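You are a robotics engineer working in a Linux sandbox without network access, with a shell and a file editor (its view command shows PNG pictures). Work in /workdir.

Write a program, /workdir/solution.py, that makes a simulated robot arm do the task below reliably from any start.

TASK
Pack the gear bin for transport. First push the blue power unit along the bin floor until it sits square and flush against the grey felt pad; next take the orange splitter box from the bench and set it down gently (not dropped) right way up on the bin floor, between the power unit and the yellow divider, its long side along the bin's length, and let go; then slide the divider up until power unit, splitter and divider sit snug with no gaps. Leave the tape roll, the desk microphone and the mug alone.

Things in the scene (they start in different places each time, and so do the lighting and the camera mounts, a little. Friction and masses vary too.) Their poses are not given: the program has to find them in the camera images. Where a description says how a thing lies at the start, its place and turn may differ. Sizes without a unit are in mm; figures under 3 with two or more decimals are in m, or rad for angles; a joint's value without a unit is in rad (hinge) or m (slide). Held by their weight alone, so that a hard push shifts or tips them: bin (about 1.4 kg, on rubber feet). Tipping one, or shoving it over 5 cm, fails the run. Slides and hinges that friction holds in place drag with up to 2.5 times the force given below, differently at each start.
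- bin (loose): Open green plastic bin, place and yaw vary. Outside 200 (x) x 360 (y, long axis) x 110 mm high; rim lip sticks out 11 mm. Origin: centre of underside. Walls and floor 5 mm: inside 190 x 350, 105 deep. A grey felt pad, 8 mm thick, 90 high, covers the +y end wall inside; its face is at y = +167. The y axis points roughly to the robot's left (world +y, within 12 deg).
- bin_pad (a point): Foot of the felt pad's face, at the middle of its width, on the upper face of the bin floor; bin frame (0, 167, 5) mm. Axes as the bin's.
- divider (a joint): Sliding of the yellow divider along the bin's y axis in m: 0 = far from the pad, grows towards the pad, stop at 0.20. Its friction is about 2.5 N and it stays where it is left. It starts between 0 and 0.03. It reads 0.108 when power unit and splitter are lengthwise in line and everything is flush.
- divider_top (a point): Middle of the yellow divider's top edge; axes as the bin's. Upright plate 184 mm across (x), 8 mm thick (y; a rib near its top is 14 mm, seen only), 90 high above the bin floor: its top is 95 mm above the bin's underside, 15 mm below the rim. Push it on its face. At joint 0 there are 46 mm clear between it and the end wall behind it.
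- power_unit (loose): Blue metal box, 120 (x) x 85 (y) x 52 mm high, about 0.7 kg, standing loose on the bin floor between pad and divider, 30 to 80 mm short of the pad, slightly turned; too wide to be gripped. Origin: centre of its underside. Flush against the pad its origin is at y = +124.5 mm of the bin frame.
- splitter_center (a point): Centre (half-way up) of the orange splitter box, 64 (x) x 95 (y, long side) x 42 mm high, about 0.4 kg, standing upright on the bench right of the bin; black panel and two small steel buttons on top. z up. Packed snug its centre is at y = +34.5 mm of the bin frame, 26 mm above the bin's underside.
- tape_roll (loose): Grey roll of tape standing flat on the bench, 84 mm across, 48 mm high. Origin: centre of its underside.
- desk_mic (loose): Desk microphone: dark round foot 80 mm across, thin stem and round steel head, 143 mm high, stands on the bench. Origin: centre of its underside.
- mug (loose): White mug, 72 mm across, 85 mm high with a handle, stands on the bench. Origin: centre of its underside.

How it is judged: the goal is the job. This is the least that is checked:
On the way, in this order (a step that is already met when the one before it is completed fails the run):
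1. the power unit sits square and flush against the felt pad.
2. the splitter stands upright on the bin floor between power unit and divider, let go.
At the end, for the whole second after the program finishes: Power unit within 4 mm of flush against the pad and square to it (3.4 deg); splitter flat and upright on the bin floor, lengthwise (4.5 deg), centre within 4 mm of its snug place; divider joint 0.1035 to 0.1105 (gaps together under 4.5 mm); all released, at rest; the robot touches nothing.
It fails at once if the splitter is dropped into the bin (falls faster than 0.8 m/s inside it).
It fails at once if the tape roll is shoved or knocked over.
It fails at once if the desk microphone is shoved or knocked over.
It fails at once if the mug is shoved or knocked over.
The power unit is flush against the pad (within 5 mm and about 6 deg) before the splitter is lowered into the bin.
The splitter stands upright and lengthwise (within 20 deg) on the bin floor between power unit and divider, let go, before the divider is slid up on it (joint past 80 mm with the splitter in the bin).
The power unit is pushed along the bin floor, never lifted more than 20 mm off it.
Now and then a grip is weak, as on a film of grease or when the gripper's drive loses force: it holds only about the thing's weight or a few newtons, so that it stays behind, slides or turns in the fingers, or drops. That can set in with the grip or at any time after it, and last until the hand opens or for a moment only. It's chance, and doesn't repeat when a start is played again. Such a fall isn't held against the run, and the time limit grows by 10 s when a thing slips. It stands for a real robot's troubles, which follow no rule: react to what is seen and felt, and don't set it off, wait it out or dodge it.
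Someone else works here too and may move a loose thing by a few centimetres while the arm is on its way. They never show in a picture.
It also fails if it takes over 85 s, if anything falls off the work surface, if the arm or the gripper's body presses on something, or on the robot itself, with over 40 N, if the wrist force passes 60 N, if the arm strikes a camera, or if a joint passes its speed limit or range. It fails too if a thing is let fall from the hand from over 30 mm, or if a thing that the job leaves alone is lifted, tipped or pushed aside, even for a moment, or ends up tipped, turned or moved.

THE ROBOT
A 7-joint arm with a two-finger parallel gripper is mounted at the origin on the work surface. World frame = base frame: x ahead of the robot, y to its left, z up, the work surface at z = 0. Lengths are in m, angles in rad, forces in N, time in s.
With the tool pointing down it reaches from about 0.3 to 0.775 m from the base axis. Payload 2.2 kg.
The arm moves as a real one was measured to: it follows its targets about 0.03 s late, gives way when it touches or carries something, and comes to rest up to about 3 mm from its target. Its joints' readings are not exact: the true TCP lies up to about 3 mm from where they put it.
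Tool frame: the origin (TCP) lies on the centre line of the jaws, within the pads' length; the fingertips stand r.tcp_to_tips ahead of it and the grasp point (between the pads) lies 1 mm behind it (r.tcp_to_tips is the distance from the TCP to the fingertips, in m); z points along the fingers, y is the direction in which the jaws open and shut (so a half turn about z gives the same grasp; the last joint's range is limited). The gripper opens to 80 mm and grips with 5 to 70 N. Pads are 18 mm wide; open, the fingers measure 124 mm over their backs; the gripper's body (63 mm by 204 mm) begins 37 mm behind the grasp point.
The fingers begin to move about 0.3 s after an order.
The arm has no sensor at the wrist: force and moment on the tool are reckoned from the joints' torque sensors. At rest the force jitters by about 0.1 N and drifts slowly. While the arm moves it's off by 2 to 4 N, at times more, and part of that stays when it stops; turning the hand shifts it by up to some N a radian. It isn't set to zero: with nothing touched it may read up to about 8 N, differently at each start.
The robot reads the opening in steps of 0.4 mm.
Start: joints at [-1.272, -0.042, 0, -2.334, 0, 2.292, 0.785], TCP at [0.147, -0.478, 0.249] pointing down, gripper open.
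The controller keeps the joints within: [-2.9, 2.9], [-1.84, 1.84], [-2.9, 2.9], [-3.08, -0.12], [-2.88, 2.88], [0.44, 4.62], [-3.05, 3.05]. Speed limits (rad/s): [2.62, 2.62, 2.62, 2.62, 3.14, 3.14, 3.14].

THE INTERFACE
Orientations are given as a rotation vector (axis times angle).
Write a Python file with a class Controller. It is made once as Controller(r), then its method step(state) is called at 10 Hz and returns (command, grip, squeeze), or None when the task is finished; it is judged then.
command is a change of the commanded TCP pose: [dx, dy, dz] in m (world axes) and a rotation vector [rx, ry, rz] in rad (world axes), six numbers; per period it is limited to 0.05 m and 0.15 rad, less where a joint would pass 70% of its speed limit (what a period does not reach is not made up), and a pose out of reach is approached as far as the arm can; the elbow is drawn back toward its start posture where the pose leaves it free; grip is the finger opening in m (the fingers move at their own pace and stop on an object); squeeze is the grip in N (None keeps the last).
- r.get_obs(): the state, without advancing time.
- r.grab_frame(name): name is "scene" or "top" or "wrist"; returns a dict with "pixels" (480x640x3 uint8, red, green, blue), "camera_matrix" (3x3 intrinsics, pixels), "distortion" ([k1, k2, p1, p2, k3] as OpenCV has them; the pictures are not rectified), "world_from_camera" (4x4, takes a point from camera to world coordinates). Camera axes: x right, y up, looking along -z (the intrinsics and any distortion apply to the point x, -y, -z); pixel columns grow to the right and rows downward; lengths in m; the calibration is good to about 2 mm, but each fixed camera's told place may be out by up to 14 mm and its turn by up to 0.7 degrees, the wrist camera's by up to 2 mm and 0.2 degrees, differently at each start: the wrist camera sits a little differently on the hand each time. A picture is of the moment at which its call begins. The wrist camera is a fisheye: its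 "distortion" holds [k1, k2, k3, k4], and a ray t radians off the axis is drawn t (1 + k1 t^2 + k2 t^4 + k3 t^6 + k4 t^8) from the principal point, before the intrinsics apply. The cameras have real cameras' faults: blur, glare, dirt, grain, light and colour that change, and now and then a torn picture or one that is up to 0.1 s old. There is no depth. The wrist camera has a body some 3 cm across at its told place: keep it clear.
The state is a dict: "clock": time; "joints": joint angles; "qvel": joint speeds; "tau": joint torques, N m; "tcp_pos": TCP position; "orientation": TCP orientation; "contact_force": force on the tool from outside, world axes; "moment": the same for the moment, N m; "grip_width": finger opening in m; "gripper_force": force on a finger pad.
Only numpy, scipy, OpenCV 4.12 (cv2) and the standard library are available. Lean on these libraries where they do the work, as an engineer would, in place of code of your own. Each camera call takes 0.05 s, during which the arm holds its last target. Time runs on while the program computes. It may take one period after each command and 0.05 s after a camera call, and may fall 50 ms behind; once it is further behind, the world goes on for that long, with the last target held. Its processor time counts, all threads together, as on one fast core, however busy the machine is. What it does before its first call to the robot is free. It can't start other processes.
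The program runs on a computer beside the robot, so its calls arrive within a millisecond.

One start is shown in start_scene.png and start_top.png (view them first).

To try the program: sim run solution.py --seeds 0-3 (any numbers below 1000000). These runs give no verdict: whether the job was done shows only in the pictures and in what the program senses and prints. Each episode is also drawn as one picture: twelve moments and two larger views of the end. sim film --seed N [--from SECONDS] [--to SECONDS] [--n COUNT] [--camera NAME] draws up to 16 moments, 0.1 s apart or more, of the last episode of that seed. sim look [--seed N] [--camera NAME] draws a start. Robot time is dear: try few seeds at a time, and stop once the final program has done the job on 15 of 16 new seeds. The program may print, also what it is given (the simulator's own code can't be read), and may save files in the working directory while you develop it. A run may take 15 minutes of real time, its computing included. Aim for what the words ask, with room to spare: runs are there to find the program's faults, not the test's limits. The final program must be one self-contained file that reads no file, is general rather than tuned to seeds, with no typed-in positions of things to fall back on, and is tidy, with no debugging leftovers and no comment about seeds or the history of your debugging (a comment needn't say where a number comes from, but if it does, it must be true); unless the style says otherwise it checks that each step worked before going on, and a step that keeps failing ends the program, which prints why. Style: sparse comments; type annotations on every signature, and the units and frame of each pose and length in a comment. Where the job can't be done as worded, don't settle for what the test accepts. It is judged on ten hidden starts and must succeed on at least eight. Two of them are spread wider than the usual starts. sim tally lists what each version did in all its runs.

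View /workdir/start_scene.png

View /workdir/start_top.png

```bash
cd /workdir; ls -la; sim --help; sim run --help; sim look --help; sim film --help; nproc; python3 -c "import cv2,scipy,numpy;print(cv2.__version__,scipy.__version__,numpy.__version__)"
```

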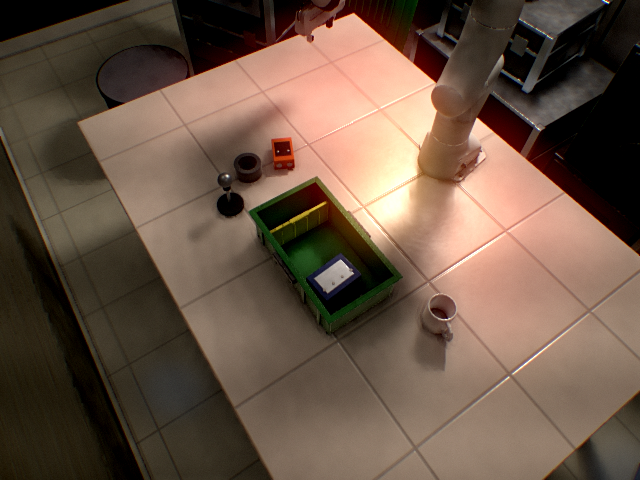

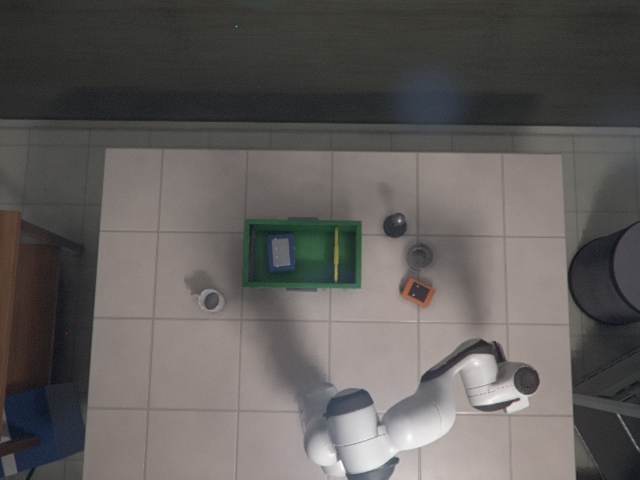

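```text
total 796
drwxr-xr-x  3 agent agent   4096 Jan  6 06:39 .
drwxr-xr-x 23 root  root    4096 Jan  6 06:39 ..
drwxr-xr-x  2 agent agent   4096 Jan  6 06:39 pics
-rw-r--r--  1 agent agent 426799 Jan  1  1970 start_scene.png
-rw-r--r--  1 agent agent 371402 Jan  1  1970 start_top.png
usage: sim [-h] {run,look,film,tally} ...

positional arguments:
  {run,look,film,tally}

options:
  -h, --help            show this help message and exit
usage: sim run [-h] [--seeds SEEDS] [--film] program

positional arguments:
  program

options:
  -h, --help     show this help message and exit
  --seeds SEEDS
  --film
usage: sim look [-h] [--seed SEED] [--camera CAMERA]

options:
  -h, --help       show this help message and exit
  --seed SEED
  --camera CAMERA
usage: sim film [-h] [--seed SEED] [--from START] [--to STOP] [--n N]
                [--camera CAMERA]

options:
  -h, --help       show this help message and exit
  --seed SEED
  --from START
  --to STOP
  --n N
  --camera CAMERA
4
4.12.0 1.16.1 2.3.5
```

```bash
cd /workdir; for s in 1 2 3 4 5 6; do sim look --seed $s --camera top; done; sim look --seed 1 --camera wrist; sim look --seed 1; ls pics; sim tally
```

```text
picture: /workdir/pics/look_1.png
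picture: /workdir/pics/look_2.png
picture: /workdir/pics/look_3.png
picture: /workdir/pics/look_4.png
picture: /workdir/pics/look_5.png
picture: /workdir/pics/look_6.png
picture: /workdir/pics/look_7.png
picture: /workdir/pics/look_8.png
look_1.png
look_2.png
look_3.png
look_4.png
look_5.png
look_6.png
look_7.png
look_8.png
no runs yet
```

```bash
cd /workdir; python3 -c "
import cv2,numpy as np
im=[cv2.imread(f'pics/look_{i}.png') for i in range(1,9)]
print([i.shape for i in im])
im=[cv2.resize(i,(640,480)) for i in im]
cv2.imwrite('m.png',np.vstack([np.hstack(im[0:3]),np.hstack(im[3:6]),np.hstack(im[6:8]+[im[0]*0])]))"
```

View /workdir/m.png

```text
[(480, 640, 3), (480, 640, 3), (480, 640, 3), (480, 640, 3), (480, 640, 3), (480, 640, 3), (480, 640, 3), (480, 640, 3)]
```

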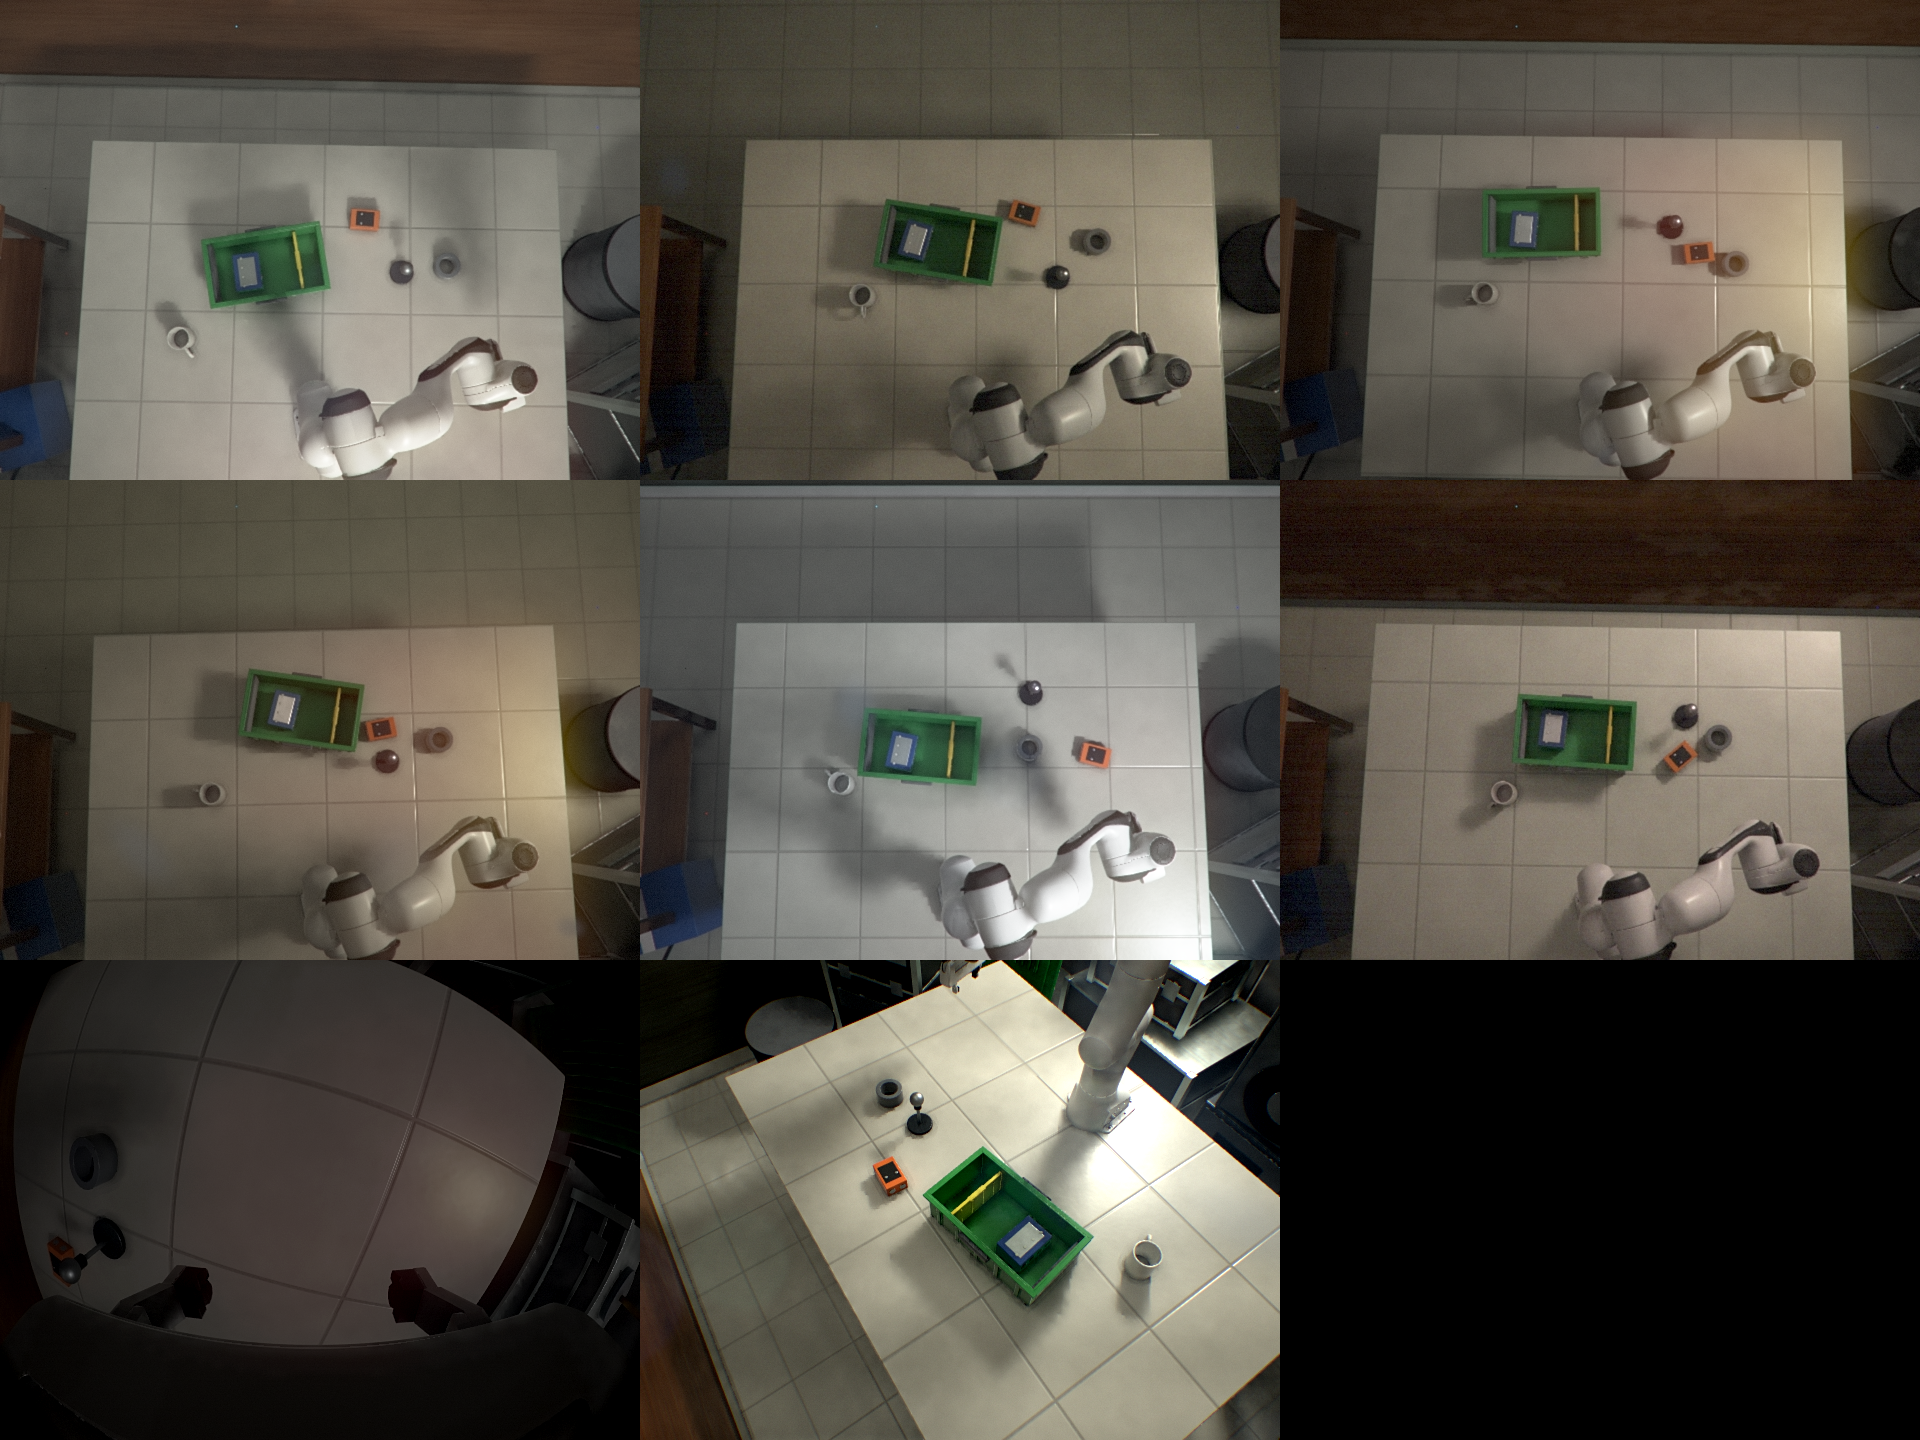

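```bash
cd /workdir; mkdir -p dev data; cat > dev/p0.py <<'E'
import numpy as np, cv2, pickle, time
from scipy.spatial.transform import Rotation as R
np.set_printoptions(precision=4,suppress=True,linewidth=150)
class Controller:
    def __init__(s,r):
        s.r=r; print('tips',r.tcp_to_tips); st=r.get_obs(); print(st)
        T=np.eye(4);T[:3,:3]=R.from_rotvec(st['orientation']).as_matrix();T[:3,3]=st['tcp_pos'];print(T)
        for n in('top','scene','wrist'):
            f=r.grab_frame(n); print(n,{k:v for k,v in f.items() if k!='pixels'})
        print(np.linalg.inv(T)@f['world_from_camera'])
    def step(s,st): return None
E
sim run dev/p0.py --seeds 4
```

```text
seed 4: ran (1.45 s)
  peaks (forces smoothed over 0.04 s; joint_speed as a share of its limit): {'wrist_N': 0.07, 'joint_speed': 0.0}
  printed:
    tips 0.008
    {'clock': 0.0, 'joints': array([-1.2721, -0.0419,  0.0001, -2.336 ,  0.    ,  2.2922,  0.7854]), 'qvel': array([-0.0007, -0.001 , -0.0011,  0.0003,  0.0007, -0.    , -0.0002]), 'tau': array([  1.3247, -27.5268,   1.2754,  21.8892,   0.9454,   2.6321,   0.2211]), 'tcp_pos': array([ 0.147 , -0.4771,  0.2485]), 'orientation': array([-2.5264,  1.8654,  0.0024]), 'contact_force': array([-2.8218, -0.8019, -0.5283]), 'moment': array([-0.1274,  0.3946,  0.1517]), 'gripper_force': 0.0, 'grip_width': 0.08058}
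    [[ 0.2943 -0.9557 -0.0005  0.147 ]
     [-0.9557 -0.2943  0.0018 -0.4771]
     [-0.0019 -0.     -1.      0.2485]
     [ 0.      0.      0.      1.    ]]
    top {'camera_matrix': array([[608.4   ,   0.    , 325.6333],
           [  0.    , 608.4   , 259.5   ],
           [  0.    ,   0.    ,   1.    ]]), 'distortion': array([-0.0055,  0.    ,  0.    ,  0.    ,  0.    ]), 'world_from_camera': array([[-0.0324,  0.9907, -0.132 ,  0.2352],
           [-0.9995, -0.0328, -0.0009,  0.0019],
           [-0.0053,  0.1318,  0.9913,  2.0279],
           [ 0.    ,  0.    ,  0.    ,  1.    ]])}
    scene {'camera_matrix': array([[489.59,   0.  , 316.41],
           [  0.  , 489.59, 217.19],
           [  0.  ,   0.  ,   1.  ]]), 'distortion': array([0., 0., 0., 0., 0.]), 'world_from_camera': array([[-0.8128, -0.4706,  0.3434,  0.9106],
           [ 0.5823, -0.6731,  0.4559,  0.6029],
           [ 0.0166,  0.5705,  0.8211,  1.1922],
           [ 0.    ,  0.    ,  0.    ,  1.    ]])}
    wrist {'camera_matrix': array([[265.145,   0.   , 315.96 ],
           [  0.   , 265.475, 238.75 ],
           [  0.   ,   0.   ,   1.   ]]), 'distortion': array([-0.0184, -0.0012, -0.0013,  0.    ]), 'world_from_camera': array([[-0.9557,  0.2785,  0.0953,  0.161 ],
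           [-0.2944, -0.9046, -0.3082, -0.546 ],
           [ 0.0004, -0.3226,  0.9465,  0.3331],
           [ 0.    ,  0.    ,  0.    ,  1.    ]])}
    [[ 0.      0.9471  0.3208  0.0698]
     [ 1.      0.0001 -0.0004  0.0068]
     [-0.0004  0.3208 -0.9471 -0.0847]
     [ 0.      0.      0.      1.    ]]
1 run
```

```bash
cd /workdir; cat > dev/p1.py <<'E'
import numpy as np, cv2, pickle, time
from scipy.spatial.transform import Rotation as R
np.set_printoptions(precision=4,suppress=True,linewidth=150)
def down(yaw): return R.from_euler('z',yaw)*R.from_euler('x',np.pi)
def blob(f,lo,hi,z):
    h=cv2.cvtColor(cv2.GaussianBlur(f['pixels'],(3,3),0),cv2.COLOR_RGB2HSV)
    m=cv2.inRange(h,lo,hi); v,u=np.nonzero(m)
    K=f['camera_matrix'];T=f['world_from_camera']
    d=np.c_[(u-K[0,2])/K[0,0],-(v-K[1,2])/K[1,1],-np.ones(len(u))]@T[:3,:3].T
    p=T[:3,3]+d*((z-T[2,3])/d[:,2])[:,None]
    k=(p[:,0]>.28)&(p[:,0]<.8)&(abs(p[:,1])<.55)
    return np.median(p[k,:2],0)
class Controller:
    def __init__(s,r):
        s.r=r; s.st=r.get_obs(); s.p=s.st['tcp_pos'].copy(); s.R=R.from_rotvec(s.st['orientation']); s.g=s.run(); s.log=[]; s.w=.08
    def snap(s,n,tag):
        f=s.r.grab_frame(n); f['tag']=tag; f['name']=n; f['st']=s.r.get_obs(); s.log.append(f); return f
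    def move(s,p,Q,T):
        p0=s.p.copy();Q0=s.R;rv=(Q*Q0.inv()).as_rotvec();n=int(T*10)
        for i in range(1,n+5):
            a=min(1,i/n);a=a*a*(3-2*a)
            pn=p0+(np.array(p)-p0)*a;Qn=R.from_rotvec(rv*a)*Q0
            c=np.r_[pn-s.p,(Qn*s.R.inv()).as_rotvec()];s.p=pn;s.R=Qn
            yield c
        print('err',s.st['tcp_pos']-s.p,(R.from_rotvec(s.st['orientation'])*s.R.inv()).as_rotvec(),s.st['contact_force'])
    def run(s):
        for i in range(3): f=s.snap('top','start'); s.snap('scene','start'); yield np.zeros(6)
        b=blob(f,(45,90,30),(85,255,255),.08); o=blob(f,(4,150,90),(18,255,255),.04); print(b,o)
        yield from s.move([o[0]-.05,o[1],.25],down(0),2)
        s.snap('wrist','sp0');s.snap('wrist','sp0')
        yield from s.move([b[0]-.05,b[1],.25],down(0),2)
        s.snap('wrist','bin0');s.snap('wrist','bin0')
        s.w=0
        yield from s.move([b[0],b[1],.16],down(0),1)
        s.snap('wrist','bin1');s.snap('scene','bin1')
        s.w=.08
        yield from s.move([o[0],o[1],.17],down(-np.pi/2),2.2)
        s.snap('wrist','sp1');s.snap('scene','sp1')
        pickle.dump(s.log,open('data/a_%d_%d.pkl'%(b[0]*1e4,b[1]*1e4),'wb'))
    def step(s,st):
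        s.st=st
        c=next(s.g,None)
        return None if c is None else (c,s.w,20)
E
sim run dev/p1.py --seeds 1-6; ls -tr data
```

```text
seed 1: stopped at 0.60 s: the program stopped with an error, or used up its computing time (0.6 s)
  peaks (forces smoothed over 0.04 s; joint_speed as a share of its limit): {'wrist_N': 0.06, 'joint_speed': 0.0}
  printed:
    numpy/_core/fromnumeric.py:3860: RuntimeWarning: Mean of empty slice.
      return _methods._mean(a, axis=axis, dtype=dtype,
    numpy/_core/_methods.py:136: RuntimeWarning: invalid value encountered in divide
      ret = um.true_divide(
    Traceback (most recent call last):
    ValueError: expected 6 finite numbers
    [0.4772 0.194 ] [nan nan]
seed 2: ran (11.1 s)
  peaks (forces smoothed over 0.04 s; joint_speed as a share of its limit): {'wrist_N': 1.62, 'joint_speed': 0.24}; upsets: ['splitter was moved 19 mm at 8.3 s']
  printed:
    [0.5376 0.1029] [ 0.641  -0.1328]
    err [ 0.0002 -0.0008 -0.0008] [-0.0015 -0.0012 -0.0017] [ 0.2114  1.392  -2.123 ]
    err [ 0.0004 -0.0008 -0.    ] [ 0.0001  0.0008 -0.0001] [-0.4264  1.1267 -1.8898]
    err [ 0.0001 -0.0013 -0.0007] [-0.001  -0.0007 -0.0005] [-1.0269  1.3601 -1.9206]
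    err [ 0.     -0.0008 -0.0003] [ 0.0003 -0.0019 -0.0005] [-1.0609 -1.4001 -1.6711]
seed 3: ran (11.1 s)
  peaks (forces smoothed over 0.04 s; joint_speed as a share of its limit): {'wrist_N': 1.54, 'joint_speed': 0.27}; upsets: ['splitter was moved 25 mm at 1.8 s']
  printed:
    [0.595  0.2015] [ 0.4894 -0.3321]
    err [-0.0001 -0.0004 -0.0003] [-0.0019 -0.002  -0.0012] [-1.2259 -0.1515 -0.1382]
    err [ 0.0003 -0.0008 -0.0009] [-0.001  -0.0019 -0.0019] [-0.3329  0.3887 -0.6517]
    err [ 0.0001 -0.0012 -0.0008] [-0.001  -0.0005 -0.0019] [-1.3677  0.8299  1.6394]
    err [-0.     -0.0008 -0.0006] [-0.0002 -0.0012 -0.0006] [-0.1142 -0.2105  0.3162]
seed 4: ran (11.1 s)
  peaks (forces smoothed over 0.04 s; joint_speed as a share of its limit): {'wrist_N': 1.31, 'joint_speed': 0.2}
  printed:
    [0.539  0.1372] [ 0.5265 -0.1784]
    err [ 0.     -0.0002  0.0001] [ 0.0011 -0.0038 -0.0014] [ 1.0407 -0.6118 -0.5725]
    err [-0.0005 -0.0008  0.0002] [ 0.0029 -0.0028 -0.0004] [ 1.8985 -1.0308 -0.3639]
    err [ 0.0001 -0.0012 -0.0008] [-0.0013 -0.0007 -0.0019] [ 1.982  -2.3493  0.285 ]
    err [-0.0003 -0.0007  0.    ] [ 0.0001 -0.0024 -0.0006] [-2.0791  0.4226  0.4783]
seed 5: stopped at 0.60 s: the program stopped with an error, or used up its computing time (0.6 s)
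  peaks (forces smoothed over 0.04 s; joint_speed as a share of its limit): {'wrist_N': 0.06, 'joint_speed': 0.0}
  printed:
    numpy/_core/fromnumeric.py:3860: RuntimeWarning: Mean of empty slice.
      return _methods._mean(a, axis=axis, dtype=dtype,
    numpy/_core/_methods.py:136: RuntimeWarning: invalid value encountered in divide
      ret = um.true_divide(
    Traceback (most recent call last):
    ValueError: expected 6 finite numbers
    [0.4625 0.1186] [nan nan]
seed 6: ran (11.1 s)
  peaks (forces smoothed over 0.04 s; joint_speed as a share of its limit): {'wrist_N': 1.06, 'joint_speed': 0.2}
  printed:
    [0.5169 0.0605] [ 0.4479 -0.2358]
    err [-0.0002 -0.0002  0.0002] [ 0.     -0.0042 -0.0002] [-4.2119  0.8484  0.3367]
    err [-0.0004 -0.0008  0.0002] [ 0.002  -0.0031 -0.0003] [-5.9219  0.7432  0.3257]
    err [ 0.     -0.0013 -0.0007] [-0.001  -0.0004 -0.0002] [-5.5327  1.0295 -0.2136]
    err [-0.0003 -0.0005  0.0002] [-0.0011 -0.0025 -0.0011] [ 1.0771 -0.3579 -0.1505]
seed 1 drawn, picture: /workdir/pics/film_7_1.png
seed 2 drawn, picture: /workdir/pics/film_7_2.png
seed 3 drawn, picture: /workdir/pics/film_7_3.png
seed 4 drawn, picture: /workdir/pics/film_7_4.png
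seed 5 drawn, picture: /workdir/pics/film_7_5.png
seed 6 drawn, picture: /workdir/pics/film_7_6.png
6 run
a_5389_1371.pkl
a_5376_1028.pkl
a_5950_2015.pkl
a_5169_605.pkl
```

```bash
cd /workdir; python3 -c "
import cv2,numpy as np,pickle,glob
rows=[]
for fn in sorted(glob.glob('data/a_*')):
  L=pickle.load(open(fn,'rb'))
  d={(f['name'],f['tag']):f['pixels'][...,::-1] for f in L}
  rows.append(np.hstack([d['wrist',t] for t in('bin0','bin1','sp1')]))
cv2.imwrite('m.png',np.vstack(rows))"
```

View /workdir/m.png

View /workdir/pics/film_7_4.png

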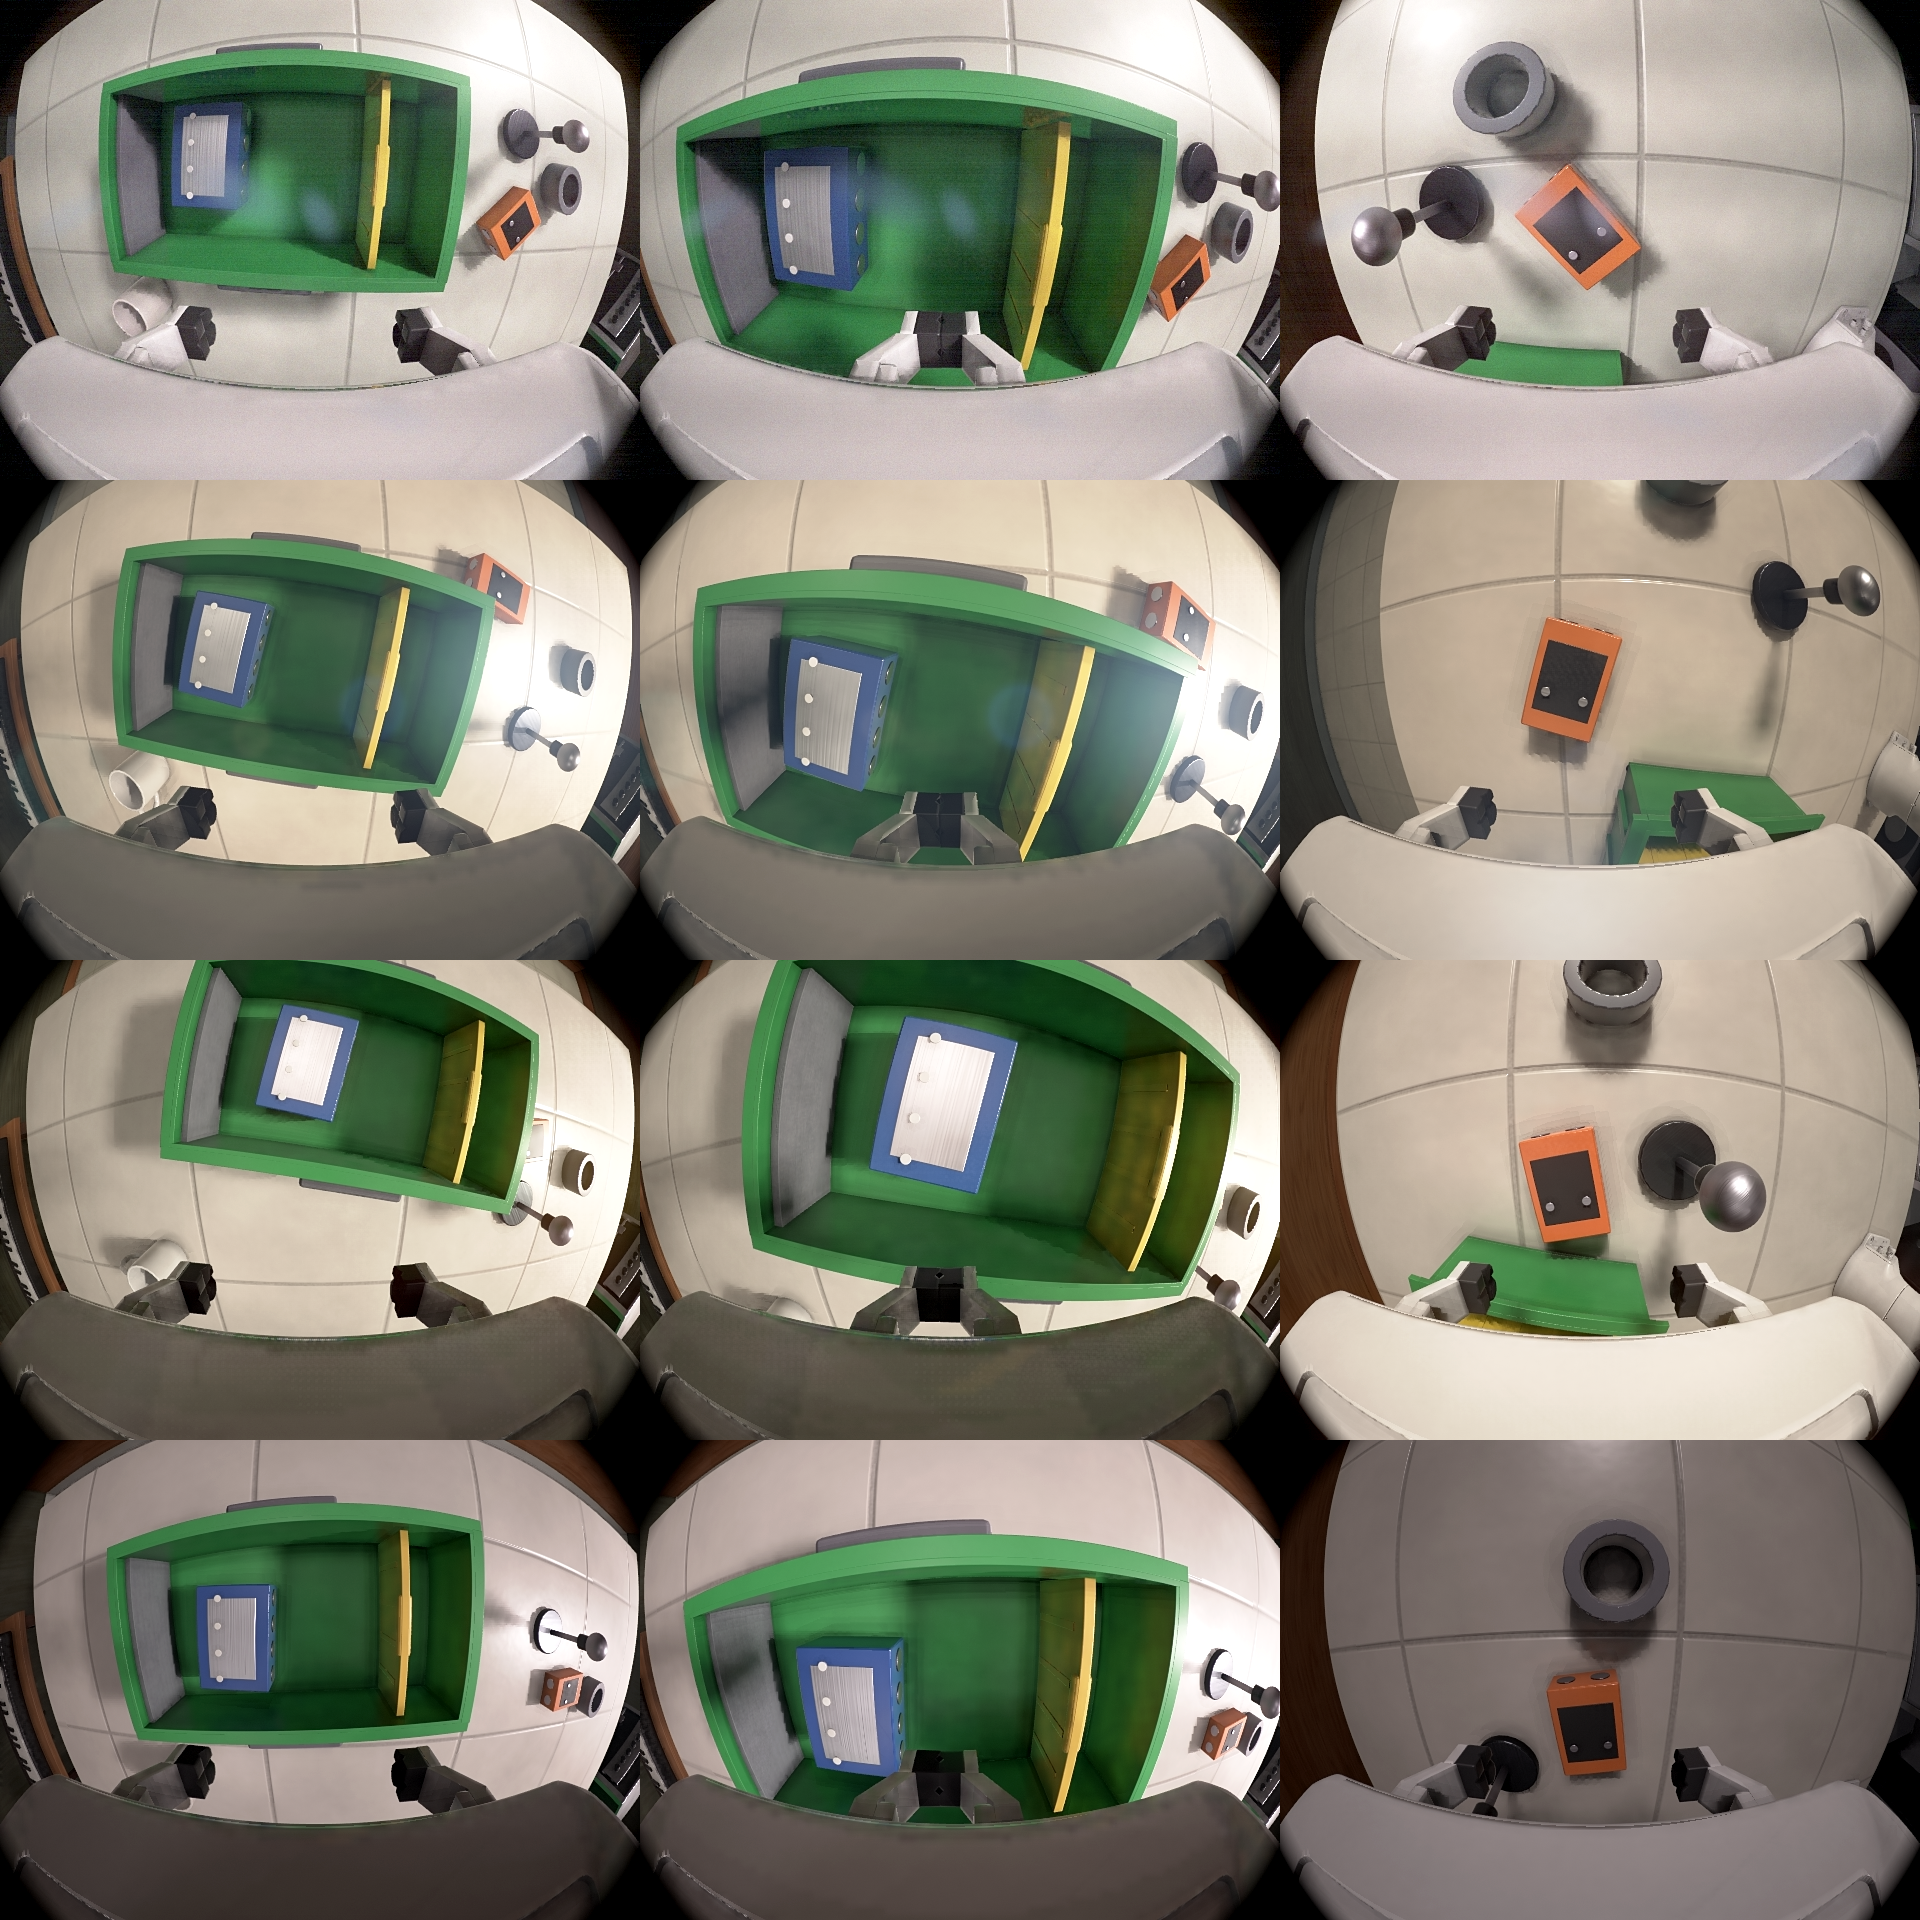

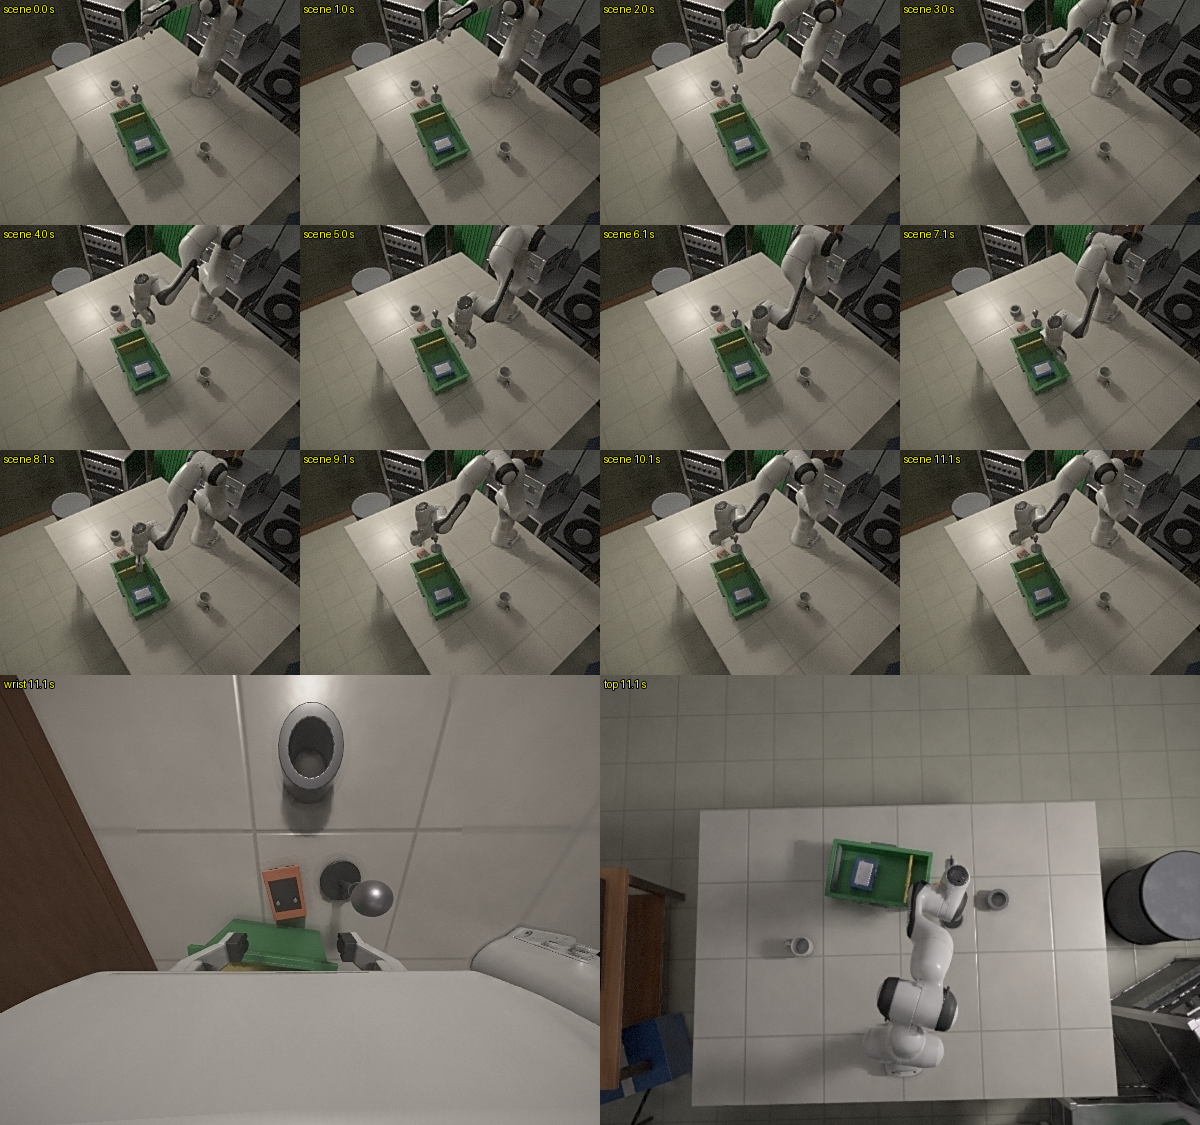

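```bash
cd /workdir; rm -f /tmp/l; for s in $(seq 7 46); do sim look --seed $s --camera top | awk '{print $2}' >> /tmp/l; done; python3 -c "
import cv2,numpy as np
im=[]
for s,p in enumerate(open('/tmp/l').read().split()):
  i=cv2.resize(cv2.imread(p)[170:340,220:500],None,fx=1.4,fy=1.4,interpolation=cv2.INTER_CUBIC); cv2.putText(i,str(s+7),(3,16),0,.6,(0,255,255),2); im.append(i)
cv2.imwrite('m.png',np.vstack([np.hstack(im[k:k+5]) for k in range(0,40,5)]))"
```

View /workdir/m.png

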